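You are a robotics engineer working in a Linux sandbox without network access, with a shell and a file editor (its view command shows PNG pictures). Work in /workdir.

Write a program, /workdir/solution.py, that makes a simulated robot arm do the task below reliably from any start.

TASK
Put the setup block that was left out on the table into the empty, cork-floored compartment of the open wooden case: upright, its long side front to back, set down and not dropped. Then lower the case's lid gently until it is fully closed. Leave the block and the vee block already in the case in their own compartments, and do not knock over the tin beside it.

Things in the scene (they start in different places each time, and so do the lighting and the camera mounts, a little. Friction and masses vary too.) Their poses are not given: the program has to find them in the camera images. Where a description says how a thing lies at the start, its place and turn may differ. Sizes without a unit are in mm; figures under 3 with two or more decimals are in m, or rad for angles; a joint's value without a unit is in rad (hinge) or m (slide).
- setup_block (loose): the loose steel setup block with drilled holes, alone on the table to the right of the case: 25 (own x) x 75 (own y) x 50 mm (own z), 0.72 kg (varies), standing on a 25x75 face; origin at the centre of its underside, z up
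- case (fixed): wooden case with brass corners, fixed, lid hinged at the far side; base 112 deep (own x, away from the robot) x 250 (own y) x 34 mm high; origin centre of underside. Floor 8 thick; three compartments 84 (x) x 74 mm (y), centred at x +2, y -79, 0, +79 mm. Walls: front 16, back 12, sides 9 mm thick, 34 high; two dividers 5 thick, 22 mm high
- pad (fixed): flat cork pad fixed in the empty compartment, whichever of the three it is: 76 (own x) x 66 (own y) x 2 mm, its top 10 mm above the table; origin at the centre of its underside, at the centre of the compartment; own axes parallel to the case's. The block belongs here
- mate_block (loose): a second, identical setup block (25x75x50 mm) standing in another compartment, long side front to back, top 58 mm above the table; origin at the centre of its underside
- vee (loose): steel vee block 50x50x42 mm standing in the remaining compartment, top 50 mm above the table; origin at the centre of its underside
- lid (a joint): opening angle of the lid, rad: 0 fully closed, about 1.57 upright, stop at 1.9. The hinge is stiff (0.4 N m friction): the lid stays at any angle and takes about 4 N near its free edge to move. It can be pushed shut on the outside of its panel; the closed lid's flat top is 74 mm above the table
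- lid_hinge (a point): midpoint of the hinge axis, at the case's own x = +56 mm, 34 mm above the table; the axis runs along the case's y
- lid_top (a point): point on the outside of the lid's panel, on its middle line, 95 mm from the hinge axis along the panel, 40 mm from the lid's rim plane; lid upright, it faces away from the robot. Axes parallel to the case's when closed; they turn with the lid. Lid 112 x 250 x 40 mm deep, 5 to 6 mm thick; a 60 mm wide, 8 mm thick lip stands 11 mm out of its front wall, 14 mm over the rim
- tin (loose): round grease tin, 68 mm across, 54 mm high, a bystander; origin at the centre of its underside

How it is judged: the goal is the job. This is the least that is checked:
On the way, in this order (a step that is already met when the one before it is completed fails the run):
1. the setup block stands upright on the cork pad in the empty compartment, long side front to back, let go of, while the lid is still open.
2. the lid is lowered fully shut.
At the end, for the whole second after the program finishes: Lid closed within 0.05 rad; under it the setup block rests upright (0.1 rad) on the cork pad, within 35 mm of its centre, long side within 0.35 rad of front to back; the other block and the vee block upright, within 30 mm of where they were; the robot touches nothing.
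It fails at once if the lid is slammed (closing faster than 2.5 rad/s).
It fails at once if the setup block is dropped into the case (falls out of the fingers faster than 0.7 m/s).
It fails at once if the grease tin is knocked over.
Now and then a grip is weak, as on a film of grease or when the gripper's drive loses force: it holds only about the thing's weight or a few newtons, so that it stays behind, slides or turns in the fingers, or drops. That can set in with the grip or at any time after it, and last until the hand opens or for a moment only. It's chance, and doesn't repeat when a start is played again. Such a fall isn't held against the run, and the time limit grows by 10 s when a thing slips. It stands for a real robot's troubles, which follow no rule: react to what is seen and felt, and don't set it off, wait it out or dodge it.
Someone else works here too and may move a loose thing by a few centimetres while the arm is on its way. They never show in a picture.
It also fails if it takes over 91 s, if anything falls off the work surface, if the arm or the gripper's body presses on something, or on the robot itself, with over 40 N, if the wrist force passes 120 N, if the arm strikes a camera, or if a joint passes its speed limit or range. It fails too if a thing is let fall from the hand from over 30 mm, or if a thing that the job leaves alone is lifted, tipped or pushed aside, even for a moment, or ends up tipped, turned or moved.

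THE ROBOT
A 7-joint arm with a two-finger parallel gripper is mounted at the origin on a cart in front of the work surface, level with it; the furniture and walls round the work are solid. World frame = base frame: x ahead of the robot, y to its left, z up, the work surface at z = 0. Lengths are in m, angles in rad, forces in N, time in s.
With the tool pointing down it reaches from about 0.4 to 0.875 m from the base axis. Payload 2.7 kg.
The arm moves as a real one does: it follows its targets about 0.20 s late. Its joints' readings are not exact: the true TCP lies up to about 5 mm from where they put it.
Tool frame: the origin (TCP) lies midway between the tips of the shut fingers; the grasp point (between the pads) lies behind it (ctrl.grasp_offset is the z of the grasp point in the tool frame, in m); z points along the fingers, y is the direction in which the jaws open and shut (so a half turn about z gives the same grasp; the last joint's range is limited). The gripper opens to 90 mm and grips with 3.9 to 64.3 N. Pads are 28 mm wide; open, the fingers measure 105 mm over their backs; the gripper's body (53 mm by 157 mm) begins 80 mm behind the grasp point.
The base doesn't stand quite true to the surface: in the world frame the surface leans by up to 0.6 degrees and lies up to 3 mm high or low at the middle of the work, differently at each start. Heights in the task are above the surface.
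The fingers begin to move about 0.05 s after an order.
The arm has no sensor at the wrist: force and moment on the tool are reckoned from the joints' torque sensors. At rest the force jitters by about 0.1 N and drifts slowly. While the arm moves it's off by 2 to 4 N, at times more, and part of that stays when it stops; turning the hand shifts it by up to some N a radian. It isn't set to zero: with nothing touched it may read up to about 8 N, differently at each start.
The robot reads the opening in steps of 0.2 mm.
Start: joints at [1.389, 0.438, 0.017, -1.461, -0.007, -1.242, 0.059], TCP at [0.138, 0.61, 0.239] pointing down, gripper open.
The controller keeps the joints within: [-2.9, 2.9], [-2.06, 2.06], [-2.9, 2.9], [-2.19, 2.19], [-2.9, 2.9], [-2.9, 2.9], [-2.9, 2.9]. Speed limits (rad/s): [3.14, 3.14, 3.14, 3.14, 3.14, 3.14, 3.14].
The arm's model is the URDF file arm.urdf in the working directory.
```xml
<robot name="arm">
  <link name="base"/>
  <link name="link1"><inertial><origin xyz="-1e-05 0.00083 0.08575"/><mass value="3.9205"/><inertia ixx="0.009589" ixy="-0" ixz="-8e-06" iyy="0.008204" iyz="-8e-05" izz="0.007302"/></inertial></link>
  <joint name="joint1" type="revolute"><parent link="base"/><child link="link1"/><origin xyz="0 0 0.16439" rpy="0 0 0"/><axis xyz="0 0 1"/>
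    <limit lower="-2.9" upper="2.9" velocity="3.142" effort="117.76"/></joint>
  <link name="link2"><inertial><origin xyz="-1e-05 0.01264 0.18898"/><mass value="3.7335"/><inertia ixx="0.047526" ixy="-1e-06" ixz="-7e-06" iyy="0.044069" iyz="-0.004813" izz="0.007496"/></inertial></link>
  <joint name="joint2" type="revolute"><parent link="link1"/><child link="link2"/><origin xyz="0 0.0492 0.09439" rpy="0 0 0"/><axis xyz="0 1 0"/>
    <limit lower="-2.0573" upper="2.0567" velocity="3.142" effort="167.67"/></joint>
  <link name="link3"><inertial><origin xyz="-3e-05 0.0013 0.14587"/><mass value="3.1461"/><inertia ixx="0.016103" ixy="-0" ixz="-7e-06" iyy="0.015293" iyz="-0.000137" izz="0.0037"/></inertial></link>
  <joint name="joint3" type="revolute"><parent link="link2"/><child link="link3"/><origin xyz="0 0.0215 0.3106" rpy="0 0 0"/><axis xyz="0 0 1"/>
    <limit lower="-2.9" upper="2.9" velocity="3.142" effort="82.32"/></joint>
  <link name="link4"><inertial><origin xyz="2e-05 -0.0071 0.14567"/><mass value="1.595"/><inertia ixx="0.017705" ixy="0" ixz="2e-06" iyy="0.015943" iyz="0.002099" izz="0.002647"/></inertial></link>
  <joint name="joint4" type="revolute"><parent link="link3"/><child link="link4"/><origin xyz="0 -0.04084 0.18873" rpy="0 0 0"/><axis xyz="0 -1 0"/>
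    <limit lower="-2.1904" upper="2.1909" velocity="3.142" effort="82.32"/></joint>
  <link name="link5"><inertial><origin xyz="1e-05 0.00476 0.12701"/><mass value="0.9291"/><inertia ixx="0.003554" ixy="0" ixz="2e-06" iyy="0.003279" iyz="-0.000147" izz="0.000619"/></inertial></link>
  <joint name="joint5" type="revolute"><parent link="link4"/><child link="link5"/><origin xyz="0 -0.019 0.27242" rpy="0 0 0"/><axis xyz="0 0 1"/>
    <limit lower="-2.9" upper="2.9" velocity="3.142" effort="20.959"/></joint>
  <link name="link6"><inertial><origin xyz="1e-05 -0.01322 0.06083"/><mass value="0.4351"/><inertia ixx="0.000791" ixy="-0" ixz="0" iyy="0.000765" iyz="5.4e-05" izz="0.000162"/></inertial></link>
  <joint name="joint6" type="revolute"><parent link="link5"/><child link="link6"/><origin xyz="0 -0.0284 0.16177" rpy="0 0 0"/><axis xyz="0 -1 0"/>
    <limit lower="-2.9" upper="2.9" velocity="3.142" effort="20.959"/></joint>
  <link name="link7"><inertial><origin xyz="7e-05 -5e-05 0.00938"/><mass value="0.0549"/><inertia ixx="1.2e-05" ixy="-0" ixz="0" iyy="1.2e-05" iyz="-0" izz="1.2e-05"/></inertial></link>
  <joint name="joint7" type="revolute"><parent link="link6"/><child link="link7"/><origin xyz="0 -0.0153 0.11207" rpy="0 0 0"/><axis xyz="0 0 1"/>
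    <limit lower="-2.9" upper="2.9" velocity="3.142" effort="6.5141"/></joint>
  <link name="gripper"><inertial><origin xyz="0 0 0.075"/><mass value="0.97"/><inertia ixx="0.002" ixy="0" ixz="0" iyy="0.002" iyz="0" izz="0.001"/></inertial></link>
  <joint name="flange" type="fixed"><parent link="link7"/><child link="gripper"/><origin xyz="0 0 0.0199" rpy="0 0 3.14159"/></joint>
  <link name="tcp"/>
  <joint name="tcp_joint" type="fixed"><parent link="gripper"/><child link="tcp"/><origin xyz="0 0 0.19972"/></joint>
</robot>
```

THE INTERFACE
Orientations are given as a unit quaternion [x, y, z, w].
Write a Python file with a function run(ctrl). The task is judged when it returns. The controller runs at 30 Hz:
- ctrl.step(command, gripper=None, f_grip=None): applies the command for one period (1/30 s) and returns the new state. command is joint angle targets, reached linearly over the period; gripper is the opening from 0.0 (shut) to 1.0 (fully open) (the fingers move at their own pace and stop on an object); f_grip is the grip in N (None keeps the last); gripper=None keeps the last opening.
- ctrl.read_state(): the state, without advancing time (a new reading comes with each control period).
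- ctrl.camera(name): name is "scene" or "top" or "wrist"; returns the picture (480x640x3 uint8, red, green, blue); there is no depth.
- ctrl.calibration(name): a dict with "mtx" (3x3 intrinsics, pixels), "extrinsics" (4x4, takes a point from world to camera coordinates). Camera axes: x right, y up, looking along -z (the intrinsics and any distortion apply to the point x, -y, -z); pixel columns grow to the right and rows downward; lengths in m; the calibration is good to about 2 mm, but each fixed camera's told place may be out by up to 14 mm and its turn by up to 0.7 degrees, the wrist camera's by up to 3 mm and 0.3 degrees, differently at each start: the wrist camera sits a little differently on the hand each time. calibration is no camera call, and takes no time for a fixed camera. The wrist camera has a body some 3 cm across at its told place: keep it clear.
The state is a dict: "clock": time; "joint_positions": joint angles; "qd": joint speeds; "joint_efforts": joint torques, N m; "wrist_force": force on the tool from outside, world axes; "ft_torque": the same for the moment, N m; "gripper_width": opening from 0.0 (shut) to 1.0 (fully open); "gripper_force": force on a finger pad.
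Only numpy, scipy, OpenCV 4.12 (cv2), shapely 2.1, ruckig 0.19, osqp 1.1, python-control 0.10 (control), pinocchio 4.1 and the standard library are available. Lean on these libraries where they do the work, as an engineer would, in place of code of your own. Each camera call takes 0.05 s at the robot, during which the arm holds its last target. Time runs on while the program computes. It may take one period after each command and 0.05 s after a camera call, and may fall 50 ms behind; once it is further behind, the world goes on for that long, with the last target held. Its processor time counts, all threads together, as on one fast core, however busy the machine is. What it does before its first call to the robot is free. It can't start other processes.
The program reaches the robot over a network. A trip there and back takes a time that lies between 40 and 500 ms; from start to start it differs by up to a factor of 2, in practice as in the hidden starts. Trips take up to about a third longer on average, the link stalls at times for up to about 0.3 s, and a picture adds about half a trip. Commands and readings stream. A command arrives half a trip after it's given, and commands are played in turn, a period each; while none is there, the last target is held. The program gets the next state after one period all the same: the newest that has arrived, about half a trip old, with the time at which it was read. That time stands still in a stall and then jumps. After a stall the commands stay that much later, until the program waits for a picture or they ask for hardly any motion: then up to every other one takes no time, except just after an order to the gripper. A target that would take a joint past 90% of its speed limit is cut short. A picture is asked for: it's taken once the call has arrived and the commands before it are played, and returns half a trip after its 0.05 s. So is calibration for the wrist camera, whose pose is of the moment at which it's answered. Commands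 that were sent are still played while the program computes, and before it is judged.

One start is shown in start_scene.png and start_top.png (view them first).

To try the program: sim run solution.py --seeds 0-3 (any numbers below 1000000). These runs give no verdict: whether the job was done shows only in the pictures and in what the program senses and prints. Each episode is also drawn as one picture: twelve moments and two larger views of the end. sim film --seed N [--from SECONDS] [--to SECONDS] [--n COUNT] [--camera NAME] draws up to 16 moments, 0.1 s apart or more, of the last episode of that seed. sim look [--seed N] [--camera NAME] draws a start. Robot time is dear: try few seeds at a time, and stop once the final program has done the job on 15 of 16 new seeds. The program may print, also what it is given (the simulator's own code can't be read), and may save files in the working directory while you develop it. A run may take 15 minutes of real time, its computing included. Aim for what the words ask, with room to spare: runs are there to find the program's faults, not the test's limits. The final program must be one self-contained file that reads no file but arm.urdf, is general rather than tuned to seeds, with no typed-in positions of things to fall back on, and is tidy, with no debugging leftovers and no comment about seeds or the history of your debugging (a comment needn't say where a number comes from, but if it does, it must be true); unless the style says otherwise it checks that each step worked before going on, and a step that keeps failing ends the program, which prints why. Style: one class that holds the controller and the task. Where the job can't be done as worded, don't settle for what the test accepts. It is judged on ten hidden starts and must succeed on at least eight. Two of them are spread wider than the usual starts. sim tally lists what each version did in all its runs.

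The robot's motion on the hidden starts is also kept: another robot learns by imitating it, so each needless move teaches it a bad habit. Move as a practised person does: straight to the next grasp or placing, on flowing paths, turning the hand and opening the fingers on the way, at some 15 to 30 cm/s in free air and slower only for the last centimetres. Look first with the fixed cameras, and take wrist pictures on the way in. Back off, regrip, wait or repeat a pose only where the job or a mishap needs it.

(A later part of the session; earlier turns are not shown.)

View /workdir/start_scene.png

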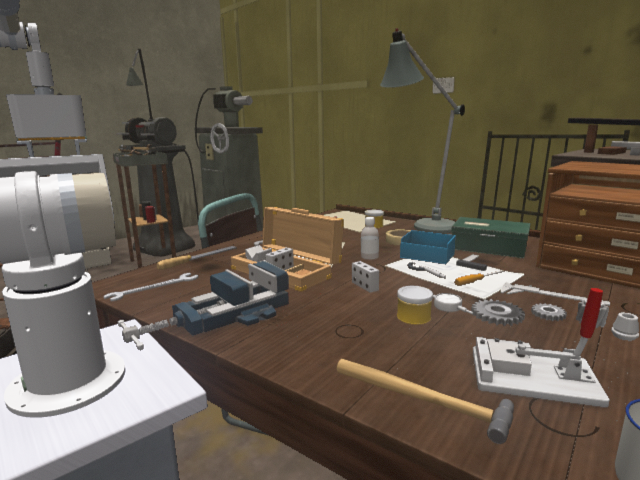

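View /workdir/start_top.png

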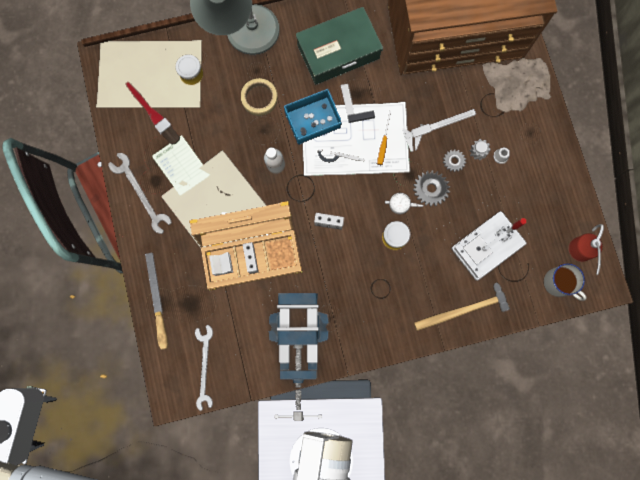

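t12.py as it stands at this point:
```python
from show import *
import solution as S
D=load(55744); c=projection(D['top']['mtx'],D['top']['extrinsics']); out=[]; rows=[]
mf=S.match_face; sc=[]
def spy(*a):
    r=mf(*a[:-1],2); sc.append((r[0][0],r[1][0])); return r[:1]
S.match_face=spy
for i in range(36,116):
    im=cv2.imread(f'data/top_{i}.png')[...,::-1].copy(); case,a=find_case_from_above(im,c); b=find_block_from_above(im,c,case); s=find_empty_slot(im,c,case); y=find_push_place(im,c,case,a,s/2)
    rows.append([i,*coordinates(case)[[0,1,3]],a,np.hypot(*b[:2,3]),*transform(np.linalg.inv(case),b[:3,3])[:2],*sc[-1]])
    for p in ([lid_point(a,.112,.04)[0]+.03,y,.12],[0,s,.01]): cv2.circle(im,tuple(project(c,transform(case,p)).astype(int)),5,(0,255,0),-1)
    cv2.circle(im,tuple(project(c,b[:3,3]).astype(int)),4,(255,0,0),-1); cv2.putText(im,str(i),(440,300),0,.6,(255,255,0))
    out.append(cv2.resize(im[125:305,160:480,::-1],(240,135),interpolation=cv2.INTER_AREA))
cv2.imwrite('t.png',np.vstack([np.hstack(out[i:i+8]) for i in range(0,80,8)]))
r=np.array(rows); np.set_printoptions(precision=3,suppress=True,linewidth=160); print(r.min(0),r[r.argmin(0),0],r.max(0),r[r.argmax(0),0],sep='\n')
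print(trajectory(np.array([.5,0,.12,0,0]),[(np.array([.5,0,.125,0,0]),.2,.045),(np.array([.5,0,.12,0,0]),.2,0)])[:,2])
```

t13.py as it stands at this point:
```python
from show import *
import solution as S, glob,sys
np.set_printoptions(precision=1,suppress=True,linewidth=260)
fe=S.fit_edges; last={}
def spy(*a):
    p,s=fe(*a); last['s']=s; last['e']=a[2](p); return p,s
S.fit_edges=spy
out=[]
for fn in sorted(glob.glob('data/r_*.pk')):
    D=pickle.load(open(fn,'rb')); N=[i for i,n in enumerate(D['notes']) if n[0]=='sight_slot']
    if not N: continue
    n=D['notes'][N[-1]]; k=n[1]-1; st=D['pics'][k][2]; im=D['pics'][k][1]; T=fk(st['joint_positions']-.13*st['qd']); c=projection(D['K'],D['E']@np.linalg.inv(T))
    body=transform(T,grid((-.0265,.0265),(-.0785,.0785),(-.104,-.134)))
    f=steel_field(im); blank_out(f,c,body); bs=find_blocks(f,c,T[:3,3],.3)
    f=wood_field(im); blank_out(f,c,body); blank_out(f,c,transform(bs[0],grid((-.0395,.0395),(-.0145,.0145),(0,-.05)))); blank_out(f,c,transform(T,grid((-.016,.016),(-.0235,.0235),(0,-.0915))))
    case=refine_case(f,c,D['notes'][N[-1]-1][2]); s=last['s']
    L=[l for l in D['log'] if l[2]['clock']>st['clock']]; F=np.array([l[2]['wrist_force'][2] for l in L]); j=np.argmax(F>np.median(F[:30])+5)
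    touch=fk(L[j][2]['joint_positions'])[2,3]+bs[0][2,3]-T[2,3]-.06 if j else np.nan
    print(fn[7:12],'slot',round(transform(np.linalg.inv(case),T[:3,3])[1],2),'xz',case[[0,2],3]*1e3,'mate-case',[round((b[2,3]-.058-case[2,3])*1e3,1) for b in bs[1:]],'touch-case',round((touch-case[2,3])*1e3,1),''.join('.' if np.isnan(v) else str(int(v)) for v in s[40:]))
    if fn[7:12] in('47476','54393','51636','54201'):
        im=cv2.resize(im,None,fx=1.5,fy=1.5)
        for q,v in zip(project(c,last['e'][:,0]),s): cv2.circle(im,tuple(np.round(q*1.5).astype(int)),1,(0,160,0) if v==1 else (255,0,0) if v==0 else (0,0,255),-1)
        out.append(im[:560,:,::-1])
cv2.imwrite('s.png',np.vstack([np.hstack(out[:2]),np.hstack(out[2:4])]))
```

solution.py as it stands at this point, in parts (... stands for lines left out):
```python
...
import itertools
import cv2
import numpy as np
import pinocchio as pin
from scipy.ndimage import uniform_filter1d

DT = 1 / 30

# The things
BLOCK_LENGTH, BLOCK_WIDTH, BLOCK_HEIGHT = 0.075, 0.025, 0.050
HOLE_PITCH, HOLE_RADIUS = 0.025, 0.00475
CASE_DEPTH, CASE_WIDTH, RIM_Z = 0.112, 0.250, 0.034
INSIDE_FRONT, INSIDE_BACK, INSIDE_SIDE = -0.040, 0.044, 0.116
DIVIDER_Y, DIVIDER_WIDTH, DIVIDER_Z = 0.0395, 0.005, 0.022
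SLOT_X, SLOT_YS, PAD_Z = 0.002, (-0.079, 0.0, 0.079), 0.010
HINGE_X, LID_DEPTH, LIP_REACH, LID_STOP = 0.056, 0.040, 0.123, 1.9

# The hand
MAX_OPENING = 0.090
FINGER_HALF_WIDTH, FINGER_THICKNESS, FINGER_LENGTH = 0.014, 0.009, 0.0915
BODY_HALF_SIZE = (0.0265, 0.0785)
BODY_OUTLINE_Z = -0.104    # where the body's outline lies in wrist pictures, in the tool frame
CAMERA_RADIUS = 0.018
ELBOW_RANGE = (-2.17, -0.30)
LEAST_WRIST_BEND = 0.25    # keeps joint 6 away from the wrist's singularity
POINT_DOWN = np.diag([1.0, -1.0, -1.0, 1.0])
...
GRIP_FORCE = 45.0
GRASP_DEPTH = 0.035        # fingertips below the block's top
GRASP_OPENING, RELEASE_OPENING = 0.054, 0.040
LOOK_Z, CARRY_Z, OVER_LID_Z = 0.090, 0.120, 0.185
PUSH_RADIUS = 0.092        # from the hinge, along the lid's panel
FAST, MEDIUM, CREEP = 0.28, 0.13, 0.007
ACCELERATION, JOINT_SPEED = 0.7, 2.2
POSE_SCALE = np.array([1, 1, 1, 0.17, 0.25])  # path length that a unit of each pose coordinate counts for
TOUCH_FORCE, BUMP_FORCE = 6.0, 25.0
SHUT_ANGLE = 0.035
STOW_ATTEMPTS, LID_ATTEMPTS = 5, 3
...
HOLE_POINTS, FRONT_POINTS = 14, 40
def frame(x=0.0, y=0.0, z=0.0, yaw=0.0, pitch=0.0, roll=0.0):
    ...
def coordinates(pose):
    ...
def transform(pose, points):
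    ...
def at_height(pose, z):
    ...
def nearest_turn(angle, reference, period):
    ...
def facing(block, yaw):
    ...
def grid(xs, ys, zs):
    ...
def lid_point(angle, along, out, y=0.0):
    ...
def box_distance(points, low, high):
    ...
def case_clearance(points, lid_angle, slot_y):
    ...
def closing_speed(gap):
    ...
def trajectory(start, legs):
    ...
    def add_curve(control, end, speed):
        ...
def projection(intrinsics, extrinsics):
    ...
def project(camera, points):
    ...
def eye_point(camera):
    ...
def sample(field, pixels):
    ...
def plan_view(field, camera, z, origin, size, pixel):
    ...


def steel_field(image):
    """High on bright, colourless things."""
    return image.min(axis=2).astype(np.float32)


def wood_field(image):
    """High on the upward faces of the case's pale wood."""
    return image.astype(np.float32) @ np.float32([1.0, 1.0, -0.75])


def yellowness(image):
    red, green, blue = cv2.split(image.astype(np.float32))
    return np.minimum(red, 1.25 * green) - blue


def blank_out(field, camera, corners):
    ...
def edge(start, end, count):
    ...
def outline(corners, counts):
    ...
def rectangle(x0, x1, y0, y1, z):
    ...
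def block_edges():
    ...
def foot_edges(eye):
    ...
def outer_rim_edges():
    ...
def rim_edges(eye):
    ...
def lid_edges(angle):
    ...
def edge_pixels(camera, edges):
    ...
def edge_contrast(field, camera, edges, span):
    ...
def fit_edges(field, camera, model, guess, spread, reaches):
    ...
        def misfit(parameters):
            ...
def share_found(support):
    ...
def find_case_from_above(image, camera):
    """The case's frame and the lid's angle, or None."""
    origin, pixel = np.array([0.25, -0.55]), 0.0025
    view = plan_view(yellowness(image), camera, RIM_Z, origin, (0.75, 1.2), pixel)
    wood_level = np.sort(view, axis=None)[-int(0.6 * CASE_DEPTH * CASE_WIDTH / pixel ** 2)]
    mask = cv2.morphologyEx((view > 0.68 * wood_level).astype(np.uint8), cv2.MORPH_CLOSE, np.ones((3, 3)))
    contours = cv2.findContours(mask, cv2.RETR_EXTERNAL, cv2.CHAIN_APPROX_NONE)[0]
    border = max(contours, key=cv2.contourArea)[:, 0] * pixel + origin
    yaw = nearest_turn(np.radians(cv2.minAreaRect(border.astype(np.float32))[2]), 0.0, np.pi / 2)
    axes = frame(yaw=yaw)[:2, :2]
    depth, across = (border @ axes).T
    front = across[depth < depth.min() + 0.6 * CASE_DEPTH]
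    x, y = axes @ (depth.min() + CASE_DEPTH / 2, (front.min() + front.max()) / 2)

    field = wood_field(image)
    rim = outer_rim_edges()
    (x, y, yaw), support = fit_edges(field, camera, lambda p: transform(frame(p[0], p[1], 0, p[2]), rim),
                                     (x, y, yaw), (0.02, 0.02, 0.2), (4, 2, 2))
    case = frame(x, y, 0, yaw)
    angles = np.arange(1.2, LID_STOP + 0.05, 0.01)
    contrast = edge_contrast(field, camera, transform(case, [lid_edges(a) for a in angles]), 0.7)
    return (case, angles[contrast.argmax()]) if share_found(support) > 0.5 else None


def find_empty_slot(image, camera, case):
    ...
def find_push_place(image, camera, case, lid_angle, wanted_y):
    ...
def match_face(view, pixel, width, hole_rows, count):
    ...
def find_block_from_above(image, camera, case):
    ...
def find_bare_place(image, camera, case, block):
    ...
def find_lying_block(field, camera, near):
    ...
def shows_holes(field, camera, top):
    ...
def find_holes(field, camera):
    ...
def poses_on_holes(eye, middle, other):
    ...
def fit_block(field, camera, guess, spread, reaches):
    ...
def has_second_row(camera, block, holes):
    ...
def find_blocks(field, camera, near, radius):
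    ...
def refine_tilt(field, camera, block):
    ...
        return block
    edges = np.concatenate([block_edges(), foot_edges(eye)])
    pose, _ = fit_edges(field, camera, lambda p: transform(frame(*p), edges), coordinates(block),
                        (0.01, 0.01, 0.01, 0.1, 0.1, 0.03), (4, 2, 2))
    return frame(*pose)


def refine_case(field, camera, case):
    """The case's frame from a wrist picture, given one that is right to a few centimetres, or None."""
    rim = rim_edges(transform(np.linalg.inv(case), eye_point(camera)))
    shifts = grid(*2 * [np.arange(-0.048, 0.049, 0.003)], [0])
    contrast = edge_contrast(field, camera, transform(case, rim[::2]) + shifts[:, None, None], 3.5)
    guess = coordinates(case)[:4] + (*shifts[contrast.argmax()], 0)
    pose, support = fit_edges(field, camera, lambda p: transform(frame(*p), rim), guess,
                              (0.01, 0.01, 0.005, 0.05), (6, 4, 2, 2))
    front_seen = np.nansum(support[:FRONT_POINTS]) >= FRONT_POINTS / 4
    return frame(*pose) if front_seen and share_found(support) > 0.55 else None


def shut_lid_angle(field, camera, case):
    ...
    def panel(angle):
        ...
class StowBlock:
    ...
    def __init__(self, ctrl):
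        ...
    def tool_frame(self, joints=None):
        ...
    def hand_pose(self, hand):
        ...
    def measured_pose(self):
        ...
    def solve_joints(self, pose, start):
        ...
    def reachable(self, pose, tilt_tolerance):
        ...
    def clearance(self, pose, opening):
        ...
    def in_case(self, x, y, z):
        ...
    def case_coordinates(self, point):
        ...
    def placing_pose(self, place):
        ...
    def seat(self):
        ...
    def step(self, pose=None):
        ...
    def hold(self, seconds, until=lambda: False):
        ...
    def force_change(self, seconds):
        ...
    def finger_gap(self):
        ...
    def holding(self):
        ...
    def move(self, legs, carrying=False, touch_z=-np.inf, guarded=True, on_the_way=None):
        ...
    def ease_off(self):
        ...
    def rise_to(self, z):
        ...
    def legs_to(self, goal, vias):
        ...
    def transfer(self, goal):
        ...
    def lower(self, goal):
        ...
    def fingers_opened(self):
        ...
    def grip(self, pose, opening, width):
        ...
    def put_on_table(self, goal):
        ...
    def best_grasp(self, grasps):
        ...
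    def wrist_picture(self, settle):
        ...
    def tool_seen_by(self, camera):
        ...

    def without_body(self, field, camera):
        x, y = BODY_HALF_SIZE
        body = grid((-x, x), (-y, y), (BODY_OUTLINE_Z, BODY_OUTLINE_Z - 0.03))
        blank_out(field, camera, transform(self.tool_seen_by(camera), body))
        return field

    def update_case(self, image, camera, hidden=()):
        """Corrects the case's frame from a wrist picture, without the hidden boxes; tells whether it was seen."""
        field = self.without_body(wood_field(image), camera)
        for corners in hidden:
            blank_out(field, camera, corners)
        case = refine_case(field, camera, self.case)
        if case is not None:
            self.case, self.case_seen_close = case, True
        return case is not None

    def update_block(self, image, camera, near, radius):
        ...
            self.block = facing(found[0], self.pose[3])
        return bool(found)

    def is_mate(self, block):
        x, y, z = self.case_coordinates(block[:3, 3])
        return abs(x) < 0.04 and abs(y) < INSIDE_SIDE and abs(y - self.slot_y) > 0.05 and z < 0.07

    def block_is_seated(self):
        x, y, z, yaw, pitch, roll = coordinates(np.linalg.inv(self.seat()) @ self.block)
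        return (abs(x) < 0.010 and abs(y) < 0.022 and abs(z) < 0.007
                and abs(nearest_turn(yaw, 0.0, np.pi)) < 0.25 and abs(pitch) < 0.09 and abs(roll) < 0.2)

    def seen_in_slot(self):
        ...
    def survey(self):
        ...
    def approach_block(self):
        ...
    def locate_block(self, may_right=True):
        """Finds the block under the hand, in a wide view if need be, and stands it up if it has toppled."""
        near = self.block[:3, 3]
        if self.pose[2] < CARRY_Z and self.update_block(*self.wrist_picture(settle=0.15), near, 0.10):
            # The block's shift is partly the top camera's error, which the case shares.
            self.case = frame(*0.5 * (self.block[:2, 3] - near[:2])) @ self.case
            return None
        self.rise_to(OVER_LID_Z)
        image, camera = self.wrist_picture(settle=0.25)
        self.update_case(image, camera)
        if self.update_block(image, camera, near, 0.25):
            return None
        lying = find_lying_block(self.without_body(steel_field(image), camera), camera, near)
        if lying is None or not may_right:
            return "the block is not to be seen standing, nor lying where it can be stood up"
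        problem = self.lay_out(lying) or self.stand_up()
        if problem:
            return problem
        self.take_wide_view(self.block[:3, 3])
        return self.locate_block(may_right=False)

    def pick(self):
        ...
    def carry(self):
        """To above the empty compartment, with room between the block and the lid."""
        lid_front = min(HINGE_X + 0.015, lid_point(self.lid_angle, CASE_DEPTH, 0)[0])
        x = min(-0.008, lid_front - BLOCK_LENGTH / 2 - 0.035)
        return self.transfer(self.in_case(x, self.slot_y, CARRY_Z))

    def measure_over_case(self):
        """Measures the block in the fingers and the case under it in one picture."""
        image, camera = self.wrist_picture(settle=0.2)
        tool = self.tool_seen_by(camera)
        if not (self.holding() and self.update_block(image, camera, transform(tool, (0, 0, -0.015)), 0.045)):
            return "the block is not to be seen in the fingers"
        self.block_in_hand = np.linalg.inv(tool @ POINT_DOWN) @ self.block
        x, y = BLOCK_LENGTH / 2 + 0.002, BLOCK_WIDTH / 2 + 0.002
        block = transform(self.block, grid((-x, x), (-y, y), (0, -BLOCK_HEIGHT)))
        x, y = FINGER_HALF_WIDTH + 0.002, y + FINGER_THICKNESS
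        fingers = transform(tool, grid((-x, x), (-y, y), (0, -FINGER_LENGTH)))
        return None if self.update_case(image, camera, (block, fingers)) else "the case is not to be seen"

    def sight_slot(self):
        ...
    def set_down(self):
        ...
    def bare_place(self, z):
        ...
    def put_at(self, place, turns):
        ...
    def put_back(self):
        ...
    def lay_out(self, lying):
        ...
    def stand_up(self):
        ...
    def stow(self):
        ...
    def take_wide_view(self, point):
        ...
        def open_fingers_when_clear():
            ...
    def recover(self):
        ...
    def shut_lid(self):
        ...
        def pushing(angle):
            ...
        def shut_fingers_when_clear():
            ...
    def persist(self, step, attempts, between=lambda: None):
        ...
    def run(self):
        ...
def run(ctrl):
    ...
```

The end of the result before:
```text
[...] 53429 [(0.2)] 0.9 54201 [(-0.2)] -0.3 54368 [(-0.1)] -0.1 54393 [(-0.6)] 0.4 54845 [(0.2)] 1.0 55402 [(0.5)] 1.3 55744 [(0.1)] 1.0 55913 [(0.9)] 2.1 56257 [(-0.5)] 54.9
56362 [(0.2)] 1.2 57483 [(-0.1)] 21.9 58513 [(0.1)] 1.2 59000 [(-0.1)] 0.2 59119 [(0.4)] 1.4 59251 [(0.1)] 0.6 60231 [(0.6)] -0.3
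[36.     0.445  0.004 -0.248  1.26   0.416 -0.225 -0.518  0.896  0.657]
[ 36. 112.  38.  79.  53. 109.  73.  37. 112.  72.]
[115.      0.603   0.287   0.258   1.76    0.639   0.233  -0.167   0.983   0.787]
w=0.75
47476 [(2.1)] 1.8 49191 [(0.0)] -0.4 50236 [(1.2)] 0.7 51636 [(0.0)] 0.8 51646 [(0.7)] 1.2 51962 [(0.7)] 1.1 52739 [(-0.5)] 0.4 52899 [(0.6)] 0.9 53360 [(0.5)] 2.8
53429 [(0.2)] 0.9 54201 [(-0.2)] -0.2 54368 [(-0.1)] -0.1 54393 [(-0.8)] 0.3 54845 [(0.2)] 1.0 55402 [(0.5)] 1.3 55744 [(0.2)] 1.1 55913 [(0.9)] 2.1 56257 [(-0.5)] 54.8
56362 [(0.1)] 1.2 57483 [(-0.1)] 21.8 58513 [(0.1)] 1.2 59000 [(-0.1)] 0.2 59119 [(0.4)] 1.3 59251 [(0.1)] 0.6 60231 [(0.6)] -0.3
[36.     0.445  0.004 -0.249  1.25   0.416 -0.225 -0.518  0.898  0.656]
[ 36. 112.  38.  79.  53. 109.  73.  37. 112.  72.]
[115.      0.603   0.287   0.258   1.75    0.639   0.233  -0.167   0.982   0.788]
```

```bash
cd /workdir; python - <<'E'
exec(open('ed.py').read())
between("def wood_field","def yellowness",'''def wood_field(image, blue_weight=1.5):
    """High on the upward faces of the case's wood; blue_weight sets it off against white things."""
    return image.astype(np.float32) @ np.float32([1.0, 1.0, -blue_weight])


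''')
R('''    contrast = edge_contrast(field, camera, transform(case, [lid_edges(a) for a in angles]), 0.7)
''','''    lids = transform(case, [lid_edges(angle) for angle in angles])
    contrast = edge_contrast(field, camera, lids, 0.7) + edge_contrast(yellowness(image), camera, lids, 3)
''')
between("def refine_case","    front_seen",'''def refine_case(field, camera, case, mate):
    """The case's frame from a wrist picture, given one that is right to a few centimetres, or None.

    If the frame of the block stored in the case is given as mate, it fixes the case's height.
    """
    guess, z_spread = coordinates(case)[:4], 0.005
    if mate is not None:
        guess[2], z_spread = mate[2, 3] - FLOOR_Z - BLOCK_HEIGHT, 0.0002
    rim = rim_edges(transform(np.linalg.inv(case), eye_point(camera)))
    shifts = grid(*2 * [np.arange(-0.048, 0.049, 0.003)], [0])
    contrast = edge_contrast(field, camera, transform(frame(*guess), rim[::2]) + shifts[:, None, None], 3.5)
    guess[:3] += shifts[contrast.argmax()]
    pose, support = fit_edges(field, camera, lambda p: transform(frame(*p), rim), guess,
                              (0.01, 0.01, z_spread, 0.05), (6, 4, 2, 2))
''')
R("CASE_DEPTH, CASE_WIDTH, RIM_Z = 0.112, 0.250, 0.034","CASE_DEPTH, CASE_WIDTH, FLOOR_Z, RIM_Z = 0.112, 0.250, 0.008, 0.034")
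between("    def update_case","    def block_is_seated",'''    def blocks_in(self, image, camera):
        """The standing setup blocks in a wrist picture, nearest to the fingers first."""
        fingertips = self.tool_seen_by(camera)[:3, 3]
        blocks = find_blocks(self.without_body(steel_field(image), camera), camera, fingertips, 0.3)
        return [facing(block, self.pose[3]) for block in blocks if block[2, 3] > 0.7 * BLOCK_HEIGHT]

    def update_block(self, blocks, near, radius):
        """Takes the first of blocks within radius of a point, bar the stored one; tells whether there was one."""
        found = [b for b in blocks if np.linalg.norm(b[:3, 3] - near) < radius and not self.is_mate(b)]
        if found:
            self.block = found[0]
        return bool(found)

    def update_case(self, image, camera, blocks, hidden=()):
        """Corrects the case's frame from a wrist picture, without the hidden boxes; tells whether it was seen."""
        field = self.without_body(wood_field(image, blue_weight=1.0), camera)
        for corners in hidden:
            blank_out(field, camera, corners)
        case = refine_case(field, camera, self.case, next(filter(self.is_mate, blocks), None))
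        if case is not None:
            self.case, self.case_seen_close = case, True
        return case is not None

    def is_mate(self, block):
        """Whether a block is the one that was in the case from the start."""
        x, y, z = self.case_coordinates(block[:3, 3])
        in_other_slot = abs(x) < 0.04 and abs(y) < INSIDE_SIDE and abs(y - self.slot_y) > 0.05
        return in_other_slot and abs(z - FLOOR_Z - BLOCK_HEIGHT) < 0.012

''')
R("self.update_block(*self.wrist_picture(settle=0.15), near, 0.10)","self.update_block(self.blocks_in(*self.wrist_picture(0.15)), near, 0.10)")
R('''        self.update_case(image, camera)
        if self.update_block(image, camera, near, 0.25):''','''        blocks = self.blocks_in(image, camera)
        self.update_case(image, camera, blocks)
        if self.update_block(blocks, near, 0.25):''')
R('''        tool = self.tool_seen_by(camera)
        if not (self.holding() and self.update_block(image, camera, transform''','''        tool, blocks = self.tool_seen_by(camera), self.blocks_in(image, camera)
        if not (self.holding() and self.update_block(blocks, transform''')
R("self.update_case(image, camera, (block, fingers))","self.update_case(image, camera, blocks, (block, fingers))")
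R("self.in_case(x, self.slot_y, CARRY_Z)","self.in_case(x, 0.9 * self.slot_y, CARRY_Z)")
R('"""To above the empty compartment, with room between the block and the lid."""','"""To above the empty compartment, clear of the lid and with the other compartments in view."""')
save()
E
sed -i 's/f=wood_field(im);/f=wood_field(im,1.0);/; s/\[N\[-1\]-1\]\[2\])/[N[-1]-1][2],bs[1])/' t13.py; python t13.py | sed 's/np.float64//' | awk '{print $1,$(NF-3),$(NF-1)}' | xargs -n 27;python t13.py | head -1; python t12.py | head -3; python -m pyflakes solution.py; awk 'length>120' solution.py; sed -n '/^class/,$p' solution.py
```

```text
47476 [(0.1)] -0.2 49191 [(-0.0)] -0.4 50236 [(0.4)] -0.1 51636 [(0.0)] 0.8 51646 [(0.3)] 0.8 51962 [(0.3)] 0.7 52739 [(-0.2)] 0.7 52899 [(0.1)] 0.5 53360 [(0.1)] 2.4
53429 [(0.1)] 0.8 54201 [(-0.0)] -0.1 54368 [(-0.0)] -0.1 54393 [(-0.0)] 1.0 54845 [(0.1)] 0.9 55402 [(0.2)] 1.0 55744 [(0.0)] 0.9 55913 [(0.3)] 1.4 56257 [(-0.0)] 55.4
56362 [(0.0)] 1.1 57483 [(-0.0)] 21.9 58513 [(0.0)] 1.2 59000 [(-0.0)] 0.3 59119 [(0.1)] 1.1 59251 [(0.0)] 0.6 60231 [(0.2)] -0.7
47476 slot 0.09 xz [469.6  -5.9] mate-case [np.float64(0.1)] touch-case -0.2 ................1111111111111...0000001111111111111111111111..............1111111111............00011110111000000000000.
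[36.     0.445  0.004 -0.247  1.56   0.416 -0.225 -0.517  0.896  0.657]
[ 36. 112.  38.  79.  81. 109.  73.  37. 112.  72.]
[115.      0.603   0.287   0.257   1.77    0.638   0.233  -0.167   0.982   0.786]
class StowBlock:
    """Holds the controller and does the job. A step returns None, or a text saying what went wrong."""

    def __init__(self, ctrl):
        self.ctrl = ctrl
        self.model = pin.buildModelFromUrdf("arm.urdf")
        self.data = self.model.createData()
        self.tcp_id = self.model.getFrameId("tcp")
        self.state = ctrl.read_state()
        self.forces = [np.array(self.state["wrist_force"])]
        # The current targets
        self.joints = np.array(self.state["joint_positions"])
        self.pose = coordinates(self.tool_frame() @ POINT_DOWN)[:5]
        self.opening = MAX_OPENING
        # The wrist camera
        wrist = ctrl.calibration("wrist")
        self.wrist_intrinsics = wrist["mtx"]
        self.tool_to_camera = wrist["extrinsics"] @ self.tool_frame()
        # What has been seen
        self.case = self.lid_angle = self.slot_y = self.push_y = None
        self.case_seen_close = False
        self.block = self.block_in_hand = None
        self.held_width = BLOCK_WIDTH
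        self.top_view = None

    # ---- kinematics

    def tool_frame(self, joints=None):
        """The tool frame for the given joint angles, or for the measured ones."""
        joints = self.state["joint_positions"] if joints is None else joints
        pin.framesForwardKinematics(self.model, self.data, np.asarray(joints))
        return self.data.oMf[self.tcp_id].homogeneous.copy()

    def hand_pose(self, hand):
        """The pose of a frame whose z axis points up the fingers."""
        pose = coordinates(hand)[:5]
        pose[3] = nearest_turn(pose[3], np.arctan2(pose[1], pose[0]), 2 * np.pi)
        return pose

    def measured_pose(self):
        return self.hand_pose(self.tool_frame() @ POINT_DOWN)

    def solve_joints(self, pose, start):
        """Inverse kinematics with joint 3 held; at the ends of the reach the hand's tilt gives way."""
        goal, joints = frame(*pose) @ POINT_DOWN, start.copy()
        weights = np.array([1, 1, 1, 0.05, 0.05, 0.05])
        for _ in range(3):
            tool = self.tool_frame(joints)
            error = weights * np.r_[goal[:3, 3] - tool[:3, 3], pin.log3(goal[:3, :3] @ tool[:3, :3].T)]
            jacobian = weights[:, None] * pin.computeFrameJacobian(
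                self.model, self.data, joints, self.tcp_id, pin.LOCAL_WORLD_ALIGNED)
            jacobian[:, 2] = 0
            change = np.linalg.lstsq(jacobian, error, rcond=1e-4)[0]
            elbow = np.clip(joints[3] + change[3], *ELBOW_RANGE) - joints[3]
            if abs(elbow - change[3]) > 1e-9:
                error -= jacobian[:, 3] * elbow
                jacobian[:, 3] = 0
                change = np.linalg.lstsq(jacobian, error, rcond=1e-4)[0]
                change[3] = elbow
            joints += change
        return np.clip(joints, self.model.lowerPositionLimit + 0.02, self.model.upperPositionLimit - 0.02)

    def reachable(self, pose, tilt_tolerance):
        joints = self.joints
        for share in np.linspace(0.125, 1, 8):
            joints = self.solve_joints(self.pose + share * (pose - self.pose), joints)
        miss = coordinates(np.linalg.inv(frame(*pose)) @ self.tool_frame(joints) @ POINT_DOWN)
        return (np.linalg.norm(miss[:3]) < 0.003 and np.linalg.norm(miss[3:]) < tilt_tolerance
                and joints[5] < -LEAST_WRIST_BEND)

    def clearance(self, pose, opening):
        """The room between the case and the fingers, the gripper's body and the wrist camera."""
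        to_case = np.linalg.inv(self.case) @ frame(*pose) @ POINT_DOWN
        x, y = BODY_HALF_SIZE
        sides = np.outer((-1, 1), (opening / 2, opening / 2 + FINGER_THICKNESS)).ravel()
        fingers = grid(np.linspace(-1, 1, 4) * FINGER_HALF_WIDTH, sides, np.linspace(0, -FINGER_LENGTH, 10))
        body = grid((-x, 0, x), np.linspace(-y, y, 9), -FINGER_LENGTH - np.linspace(0, 0.08, 5))
        camera = np.linalg.inv(self.tool_to_camera)[None, :3, 3]
        return min(case_clearance(transform(to_case, np.r_[fingers, body]), self.lid_angle, self.slot_y),
                   case_clearance(transform(to_case, camera), self.lid_angle, self.slot_y) - CAMERA_RADIUS)

    def in_case(self, x, y, z):
        """The hand pose at a point of the case frame, lined up with the case."""
        return self.hand_pose(self.case @ frame(x, y, z))

    def case_coordinates(self, point):
        return transform(np.linalg.inv(self.case), point[:3])

    def placing_pose(self, place):
        """The hand pose that puts the block, as it lies in the fingers, at the frame place."""
        pose = self.hand_pose(place @ np.linalg.inv(self.block_in_hand))
        pose[:3] += place[:3, 3] - (frame(*pose) @ self.block_in_hand)[:3, 3]
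        return pose

    def seat(self):
        """The block's frame when it stands on the middle of the pad."""
        return self.case @ frame(SLOT_X, self.slot_y, PAD_Z + BLOCK_HEIGHT)

    # ---- moving and feeling

    def step(self, pose=None):
        """Commands a pose, or the last one again, in as many periods as the joints' speed allows."""
        start = self.joints
        if pose is not None:
            self.pose, self.joints = np.array(pose), self.solve_joints(pose, start)
        periods = int(np.abs(self.joints - start).max() / (JOINT_SPEED * DT)) + 1
        for joints in np.linspace(start, self.joints, periods + 1)[1:]:
            self.state = self.ctrl.step(joints, gripper=self.opening / MAX_OPENING, f_grip=GRIP_FORCE)
            self.forces.append(np.array(self.state["wrist_force"]))

    def hold(self, seconds, until=lambda: False):
        for _ in range(round(seconds / DT)):
            if until():
                return True
            self.step()
        return until()

    def force_change(self, seconds):
        """The force on the hand, less its level over the last seconds."""
        return np.mean(self.forces[-2:], axis=0) - np.median(self.forces[-round(seconds / DT):], axis=0)

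    def finger_gap(self):
        return self.state["gripper_width"] * MAX_OPENING

    def holding(self):
        return self.opening == 0.0 and abs(self.finger_gap() - self.held_width) < 0.003

    def move(self, legs, carrying=False, touch_z=-np.inf, guarded=True, on_the_way=None):
        """Follows a path. Returns what cut it short, if anything.

        That is "lost" when the fingers run empty, "bump" on a large force, and "touch" on a
        light upward force once the hand is below touch_z at the path's end.
        """
        poses = list(trajectory(self.pose, legs))
        if np.isfinite(touch_z):
            poses += poses[-1:] * round(0.5 / DT)
        last_high = max((i for i, pose in enumerate(poses) if pose[2] > touch_z), default=0)
        for i, pose in enumerate(poses):
            self.step(pose)
            if on_the_way:
                on_the_way()
            if carrying and not self.holding():
                return "lost"
            touch = i > last_high and self.tool_frame()[2, 3] < touch_z and self.force_change(0.8)[2] > TOUCH_FORCE
            if touch or (guarded and np.linalg.norm(self.force_change(1.5)) > BUMP_FORCE):
                self.ease_off()
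                return "touch" if touch else "bump"
        return None

    def ease_off(self):
        """Takes the target, which runs ahead of the arm, back to where the arm is."""
        start, here = self.pose, self.measured_pose()
        count = int(np.linalg.norm((here - start) * POSE_SCALE) / (FAST * DT)) + 1
        for share in np.arange(1, count + 1) / count:
            self.step(start + share * (here - start))

    def rise_to(self, z):
        if z > self.pose[2]:
            self.move([(at_height(self.pose, z), FAST, 0)], guarded=False)

    def legs_to(self, goal, vias):
        """Legs through vias of (position, speed, blend) that spread the hand's turn to goal along the way."""
        points = np.array([self.pose[:3]] + [via[0] for via in vias] + [goal[:3]])
        travel = np.cumsum(np.linalg.norm(np.diff(points[:, :2], axis=0), axis=1)) + 1e-6
        turn = goal[3:] - self.pose[3:]
        return [(np.r_[point, self.pose[3:] + share * turn], speed, blend)
                for (point, speed, blend), share in zip(vias, travel / (travel[-1] + 0.01))] + [(goal, FAST, 0)]

    def transfer(self, goal):
        """Lifts the block and carries it to goal, round the end of the lid if that is in the way."""
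        z = max(CARRY_Z + 0.005, self.pose[2])
        vias = [(np.r_[self.pose[:2], z], 0.2, 0.045)]
        outer, inner = sorted((self.case_coordinates(p) for p in (self.pose, goal)), key=lambda p: p[1])
        if outer[0] > inner[0] + 0.02 and outer[1] < -CASE_WIDTH / 2 < inner[1]:
            corner_y = max(outer[1], -CASE_WIDTH / 2 - 0.085)
            vias.append((transform(self.case, (inner[0], corner_y, z)), FAST, 0.06))
        outcome = self.move(self.legs_to(goal, vias), carrying=True)
        return {"lost": "the block slid out of the fingers", "bump": "the block bumped into something"}.get(outcome)

    def lower(self, goal):
        """Lowers the block until it is felt to rest; tells whether that was at the height of goal."""
        z = goal[2]
        legs = [(at_height(goal, z + 0.06), MEDIUM, 0.02)]
        legs += [(at_height(goal, z + gap), closing_speed(gap), 0) for gap in np.arange(0.04, -0.008, -0.002)]
        return self.move(legs, carrying=True, touch_z=z + 0.045) == "touch" and abs(self.pose[2] - z) < 0.004

    def fingers_opened(self):
        return self.hold(1.0, until=lambda: self.finger_gap() > self.held_width + 0.008)

    def grip(self, pose, opening, width):
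        """Comes in along the fingers to pose and closes them on a face of the block that is width wide."""
        self.opening, self.held_width = opening, width
        clear = GRASP_DEPTH + 0.018
        above, near = (self.hand_pose(frame(*pose) @ frame(z=back))
                       for back in (max(clear, self.pose[2] - pose[2] - 0.025), GRASP_DEPTH))
        if self.move([(above, FAST, 0.02), (near, 0.2, 0), (pose, 0.10, 0)]):
            return "the fingers bumped into something beside the block"
        self.hold(0.13)
        self.opening = 0.0
        firm = self.hold(1.0, until=lambda: self.state["gripper_force"] > GRIP_FORCE / 2)
        if firm and self.holding():
            return None
        self.opening = opening
        self.fingers_opened()
        return "the fingers did not close firmly on the block"

    def put_on_table(self, goal):
        """Carries the block to goal, lets go of it there and draws the fingers back."""
        problem = self.transfer(at_height(goal, CARRY_Z))
        if problem:
            return problem
        self.lower(goal)
        if self.pose[2] > goal[2] + 0.025:
            return "the block did not come down on the table"
        self.opening = min(self.held_width + 0.02, MAX_OPENING)
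        self.fingers_opened()
        self.move([(self.hand_pose(frame(*self.pose) @ frame(z=0.07)), FAST, 0)], guarded=False)
        return None

    def best_grasp(self, grasps):
        """The first of grasps (pose, opening, width) with room to spare, else the roomiest that fits, or None."""
        doubt = 0.0 if self.case_seen_close else 0.03
        options = []
        for grasp in grasps:
            if self.reachable(grasp[0], tilt_tolerance=0.12):
                room = self.clearance(*grasp[:2])
                if room > 0.003:
                    return grasp
                options.append((room, grasp))
        room, grasp = max(options, key=lambda option: option[0], default=(-np.inf, None))
        return grasp if room > -doubt else None

    # ---- looking

    def wrist_picture(self, settle):
        """A wrist picture and its camera, after the arm has had settle seconds to catch up."""
        self.hold(settle)
        asked = self.state["clock"]
        image = self.ctrl.camera("wrist")
        self.state = self.ctrl.read_state()
        age = min(0.4 * (self.state["clock"] - asked), 0.16)  # the reading is newer than the picture
        tool = self.tool_frame(self.state["joint_positions"] - age * np.asarray(self.state["qd"]))
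        return image, projection(self.wrist_intrinsics, self.tool_to_camera @ np.linalg.inv(tool))

    def tool_seen_by(self, camera):
        """The tool frame at the moment of a wrist picture."""
        world_to_camera = np.r_[np.linalg.solve(self.wrist_intrinsics, camera), [[0, 0, 0, 1]]]
        return np.linalg.inv(POINT_DOWN @ world_to_camera) @ self.tool_to_camera

    def without_body(self, field, camera):
        x, y = BODY_HALF_SIZE
        body = grid((-x, x), (-y, y), (BODY_OUTLINE_Z, BODY_OUTLINE_Z - 0.03))
        blank_out(field, camera, transform(self.tool_seen_by(camera), body))
        return field

    def blocks_in(self, image, camera):
        """The standing setup blocks in a wrist picture, nearest to the fingers first."""
        fingertips = self.tool_seen_by(camera)[:3, 3]
        blocks = find_blocks(self.without_body(steel_field(image), camera), camera, fingertips, 0.3)
        return [facing(block, self.pose[3]) for block in blocks if block[2, 3] > 0.7 * BLOCK_HEIGHT]

    def update_block(self, blocks, near, radius):
        """Takes the first of blocks within radius of a point, bar the stored one; tells whether there was one."""
        found = [b for b in blocks if np.linalg.norm(b[:3, 3] - near) < radius and not self.is_mate(b)]
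        if found:
            self.block = found[0]
        return bool(found)

    def update_case(self, image, camera, blocks, hidden=()):
        """Corrects the case's frame from a wrist picture, without the hidden boxes; tells whether it was seen."""
        field = self.without_body(wood_field(image, blue_weight=1.0), camera)
        for corners in hidden:
            blank_out(field, camera, corners)
        case = refine_case(field, camera, self.case, next(filter(self.is_mate, blocks), None))
        if case is not None:
            self.case, self.case_seen_close = case, True
        return case is not None

    def is_mate(self, block):
        """Whether a block is the one that was in the case from the start."""
        x, y, z = self.case_coordinates(block[:3, 3])
        in_other_slot = abs(x) < 0.04 and abs(y) < INSIDE_SIDE and abs(y - self.slot_y) > 0.05
        return in_other_slot and abs(z - FLOOR_Z - BLOCK_HEIGHT) < 0.012

    def block_is_seated(self):
        x, y, z, yaw, pitch, roll = coordinates(np.linalg.inv(self.seat()) @ self.block)
        return (abs(x) < 0.010 and abs(y) < 0.022 and abs(z) < 0.007
                and abs(nearest_turn(yaw, 0.0, np.pi)) < 0.25 and abs(pitch) < 0.09 and abs(roll) < 0.2)

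    def seen_in_slot(self):
        """Whether the block between the fingers is down in the compartment; the lid may hide its far end."""
        image, camera = self.wrist_picture(settle=0.1)
        self.block, share = fit_block(self.without_body(steel_field(image), camera), camera, coordinates(self.seat()),
                                      (0.005, 0.005, 0.005, 0.05, 0.05, 0.02), (10, 5, 2, 2))
        return share > 0.5 and abs(self.block[2, 3] - self.seat()[2, 3]) < 0.010

    # ---- steps

    def survey(self):
        """Finds the case, its empty compartment, its lid and the block with the top camera."""
        image = self.ctrl.camera("top")
        calibration = self.ctrl.calibration("top")
        camera = projection(calibration["mtx"], calibration["extrinsics"])
        found = find_case_from_above(image, camera)
        if found is None:
            return "the case is not in the top picture"
        self.case, self.lid_angle = found
        self.slot_y = find_empty_slot(image, camera, self.case)
        if self.slot_y is None:
            return "no compartment looks empty"
        self.push_y = find_push_place(image, camera, self.case, self.lid_angle, self.slot_y / 2)
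        self.block = find_block_from_above(image, camera, self.case)
        self.top_view = image, camera, self.case, self.block
        return "the block is not in the top picture" if self.block is None else None

    def approach_block(self):
        """From the start, over the case, to just above the block."""
        self.block = facing(self.block, coordinates(self.case)[3] + 0.2)
        goal = at_height(self.hand_pose(self.block @ frame(x=-0.015)), LOOK_Z)
        halfway = (self.pose[:2] + goal[:2]) / 2
        halfway *= max(1.0, 0.47 / np.linalg.norm(halfway))
        halfway_y, goal_y = (self.case_coordinates(np.r_[p, 0])[1] for p in (halfway, goal[:2]))
        past_lid = np.clip((halfway_y + CASE_WIDTH / 2 + 0.07) / (halfway_y - goal_y), 0.1, 0.95)
        vias = [(np.r_[halfway, OVER_LID_Z + 0.035], FAST, 0.25),
                (np.r_[halfway + past_lid * (goal[:2] - halfway), OVER_LID_Z + 0.015], FAST, 0.08)]
        return "the hand bumped into something on its way" if self.move(self.legs_to(goal, vias)) else None

    def locate_block(self, may_right=True):
        """Finds the block under the hand, in a wide view if need be, and stands it up if it has toppled."""
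        near = self.block[:3, 3]
        if self.pose[2] < CARRY_Z and self.update_block(self.blocks_in(*self.wrist_picture(0.15)), near, 0.10):
            # The block's shift is partly the top camera's error, which the case shares.
            self.case = frame(*0.5 * (self.block[:2, 3] - near[:2])) @ self.case
            return None
        self.rise_to(OVER_LID_Z)
        image, camera = self.wrist_picture(settle=0.25)
        blocks = self.blocks_in(image, camera)
        self.update_case(image, camera, blocks)
        if self.update_block(blocks, near, 0.25):
            return None
        lying = find_lying_block(self.without_body(steel_field(image), camera), camera, near)
        if lying is None or not may_right:
            return "the block is not to be seen standing, nor lying where it can be stood up"
        problem = self.lay_out(lying) or self.stand_up()
        if problem:
            return problem
        self.take_wide_view(self.block[:3, 3])
        return self.locate_block(may_right=False)

    def pick(self):
        """Grips the standing block across its width, about its centre."""
        x, y, z = transform(self.block, (0, 0, -BLOCK_HEIGHT / 2)) + (0, 0, BLOCK_HEIGHT / 2 - GRASP_DEPTH)
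        yaw = coordinates(self.block)[3]
        grasp = self.best_grasp(
            (self.hand_pose(frame(x, y, z + higher, yaw + turn)), opening, BLOCK_WIDTH) for turn, higher, opening
            in itertools.product((0.0, np.pi), (0.0, 0.012), (GRASP_OPENING, RELEASE_OPENING)))
        return self.grip(*grasp) if grasp else "the hand has no room to grip the block"

    def carry(self):
        """To above the empty compartment, clear of the lid and with the other compartments in view."""
        lid_front = min(HINGE_X + 0.015, lid_point(self.lid_angle, CASE_DEPTH, 0)[0])
        x = min(-0.008, lid_front - BLOCK_LENGTH / 2 - 0.035)
        return self.transfer(self.in_case(x, 0.9 * self.slot_y, CARRY_Z))

    def measure_over_case(self):
        """Measures the block in the fingers and the case under it in one picture."""
        image, camera = self.wrist_picture(settle=0.2)
        tool, blocks = self.tool_seen_by(camera), self.blocks_in(image, camera)
        if not (self.holding() and self.update_block(blocks, transform(tool, (0, 0, -0.015)), 0.045)):
            return "the block is not to be seen in the fingers"
        self.block_in_hand = np.linalg.inv(tool @ POINT_DOWN) @ self.block
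        x, y = BLOCK_LENGTH / 2 + 0.002, BLOCK_WIDTH / 2 + 0.002
        block = transform(self.block, grid((-x, x), (-y, y), (0, -BLOCK_HEIGHT)))
        x, y = FINGER_HALF_WIDTH + 0.002, y + FINGER_THICKNESS
        fingers = transform(tool, grid((-x, x), (-y, y), (0, -FINGER_LENGTH)))
        return None if self.update_case(image, camera, blocks, (block, fingers)) else "the case is not to be seen"

    def sight_slot(self):
        """Takes the measures for setting down, from higher up if the close view fails."""
        problem = self.measure_over_case()
        if problem and self.holding():
            self.move([(self.in_case(-0.04, 0.0, OVER_LID_Z), FAST, 0)], carrying=True)
            problem = self.measure_over_case()
        return problem

    def set_down(self):
        """Lowers the block onto the pad, lets go, and checks how it stands."""
        goal = self.placing_pose(self.seat())
        upright_hand = abs(goal[4]) < 0.05
        if not (upright_hand or self.reachable(goal, 0.03) and self.clearance(goal, RELEASE_OPENING) > 0.004):
            return self.put_back() or "the block had turned in the fingers and was put back"
        as_expected = self.lower(goal)
        if not self.holding():
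            return "the block slid out of the fingers over the compartment"
        if not (as_expected or self.seen_in_slot()):
            return "the block did not come down on the pad"
        self.opening = RELEASE_OPENING
        seated = self.seen_in_slot() and self.block_is_seated()
        if not self.fingers_opened():
            return "the fingers did not open"
        return None if seated else "the block is not seen standing on the pad"

    def bare_place(self, z):
        """A frame over bare table, its x axis pointing away from the robot."""
        x, y, _ = transform(self.case, find_bare_place(*self.top_view))
        return frame(x, y, z, np.arctan2(y, x))

    def put_at(self, place, turns):
        """Puts the block on the table at place, with whichever of the turns the hand gets to soonest."""
        places = [place @ frame(yaw=turn) for turn in turns]
        for place in sorted(places, key=lambda p: abs(self.placing_pose(p)[3] - self.pose[3])):
            goal = self.placing_pose(place)
            if self.reachable(goal, 0.05) and self.clearance(goal, MAX_OPENING) > 0.01:
                self.block = place
                return self.put_on_table(goal)
        return "the hand cannot set the block down on the table"

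    def put_back(self):
        """Stands a block that has turned in the fingers on the table, to grip it afresh."""
        return self.put_at(self.bare_place(self.case[2, 3] + BLOCK_HEIGHT), np.arange(4) * np.pi / 2)

    def lay_out(self, lying):
        """Moves a toppled block to bare table, lengthwise to the arm, where the hand is free to tilt."""
        sizes = ((np.pi / 2, BLOCK_LENGTH), (-np.pi / 2, BLOCK_LENGTH), (0.0, BLOCK_HEIGHT), (np.pi, BLOCK_HEIGHT))
        grasps = [(self.hand_pose(lying @ frame(z=-0.016, yaw=turn)), width + 0.015, width) for turn, width in sizes]
        grasp = self.best_grasp(sorted(grasps, key=lambda g: abs(g[0][3] - self.pose[3])))
        if grasp is None:
            return "the hand has no room to grip the toppled block"
        self.block_in_hand = np.linalg.inv(frame(*grasp[0])) @ lying
        return self.grip(*grasp) or self.put_at(self.bare_place(lying[2, 3]), (0.0, np.pi))

    def stand_up(self):
        """Grips the lying block by its ends, the hand tilted towards its top, and turns it upright."""
        self.opening = MAX_OPENING
        across = facing(self.block @ frame(yaw=np.pi / 2), self.pose[3])
        self.move([(at_height(self.hand_pose(across @ frame(x=0.06)), CARRY_Z), FAST, 0)])
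        image, camera = self.wrist_picture(settle=0.25)
        field = self.without_body(steel_field(image), camera)
        lying = find_lying_block(field, camera, self.block[:3, 3])
        if lying is None:
            return "the toppled block is not where it was put"
        across = facing(lying @ frame(yaw=np.pi / 2), self.pose[3])
        tops = {side: across @ frame(side * BLOCK_HEIGHT / 2, 0, -BLOCK_WIDTH / 2, pitch=side * np.pi / 2)
                @ frame(yaw=np.pi / 2) for side in (1, -1)}
        side = 1 if shows_holes(field, camera, tops[1]) else -1
        pose = self.hand_pose(across @ frame(-side * 0.005, 0, -0.010, pitch=side * np.pi / 4))
        if self.best_grasp([(pose, MAX_OPENING, BLOCK_LENGTH)]) is None:
            return "the hand has no room to stand the block up"
        self.block_in_hand = np.linalg.inv(frame(*pose)) @ tops[side]
        return (self.grip(pose, MAX_OPENING, BLOCK_LENGTH)
                or self.put_at(lying @ frame(z=BLOCK_HEIGHT - BLOCK_WIDTH), (0.0, np.pi)))

    def stow(self):
        """One try at getting the block from wherever it is onto the pad."""
        if self.holding() and self.held_width != BLOCK_WIDTH:
            return "the toppled block is still in the fingers"
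        if not self.holding():
            problem = self.locate_block()
            if problem or self.block_is_seated():
                return problem
            problem = self.pick()
            if problem:
                return problem
        return self.carry() or self.sight_slot() or self.set_down()

    def take_wide_view(self, point):
        """Lifts the empty hand and levels it high over a point."""
        def open_fingers_when_clear():
            if self.measured_pose()[2] > LOOK_Z:
                self.opening = MAX_OPENING

        self.opening = max(self.opening, RELEASE_OPENING)
        view = self.hand_pose(frame(*point[:2], OVER_LID_Z, self.measured_pose()[3]) @ frame(x=-0.02))
        self.move([(at_height(self.pose, max(OVER_LID_Z - 0.02, self.pose[2])), FAST, 0.04), (view, FAST, 0)],
                  guarded=False, on_the_way=open_fingers_when_clear)

    def recover(self):
        """After a failed try that left the hand empty, makes ready to look for the block under it."""
        if not self.holding():
            self.block = frame(*self.measured_pose()[:2], BLOCK_HEIGHT)
            self.take_wide_view(self.block[:3, 3])

    def shut_lid(self):
        """Reaches over the lid, draws it down along its arc with shut fingers, lifts away and checks it."""
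        def pushing(angle):
            x, _, z = lid_point(angle, PUSH_RADIUS, LID_DEPTH)
            return self.in_case(x + FINGER_HALF_WIDTH, self.push_y, z)

        def shut_fingers_when_clear():
            if self.case_coordinates(self.measured_pose())[2] > PAD_Z + BLOCK_HEIGHT + 0.008:
                self.opening = 0.0

        legs = []
        if self.lid_angle > 0.5:
            edge_x, _, edge_z = lid_point(max(self.lid_angle, np.pi / 2), CASE_DEPTH, LID_DEPTH)
            behind = edge_x + FINGER_HALF_WIDTH + 0.016
            legs = [(at_height(self.pose, OVER_LID_Z + 0.005), FAST, 0.075),
                    (self.in_case(behind, self.push_y, OVER_LID_Z), FAST, 0.04),
                    (self.in_case(behind, self.push_y, edge_z - 0.020), MEDIUM, 0.012)]
            legs += [(pushing(angle), 0.11, 0.005) for angle in np.arange(np.pi / 2, 0.55, -0.12)]
        legs += [(pushing(angle), min(closing_speed(angle * PUSH_RADIUS - 0.002), 0.11), 0.005)
                 for angle in np.arange(0.5, -0.11, -0.025)]
        shut_z = pushing(0.0)[2]
        outcome = self.move(legs, touch_z=shut_z + 0.012, on_the_way=shut_fingers_when_clear)
        felt_shut = outcome == "touch" and abs(self.pose[2] - shut_z) < 0.008
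        self.rise_to(self.pose[2] + 0.08)

        image, camera = self.wrist_picture(settle=0.2)
        angle = shut_lid_angle(self.without_body(wood_field(image), camera), camera, self.case)
        if angle is None:
            return None if felt_shut else "the lid is neither felt nor seen to be shut"
        self.lid_angle = angle
        return None if angle < SHUT_ANGLE else f"the lid stands open by {angle:.2f} rad"

    def persist(self, step, attempts, between=lambda: None):
        for attempt in range(attempts):
            if attempt:
                between()
            problem = step()
            if problem is None:
                break
            print(f"Try {attempt + 1} failed: {problem}")
        return problem

    def run(self):
        problem = (self.persist(self.survey, 2) or self.approach_block()
                   or self.persist(self.stow, STOW_ATTEMPTS, between=self.recover)
                   or self.persist(self.shut_lid, LID_ATTEMPTS))
        print(f"Stopped: {problem}" if problem else "Done: the block is on the pad and the lid is shut")


def run(ctrl):
    StowBlock(ctrl).run()
```

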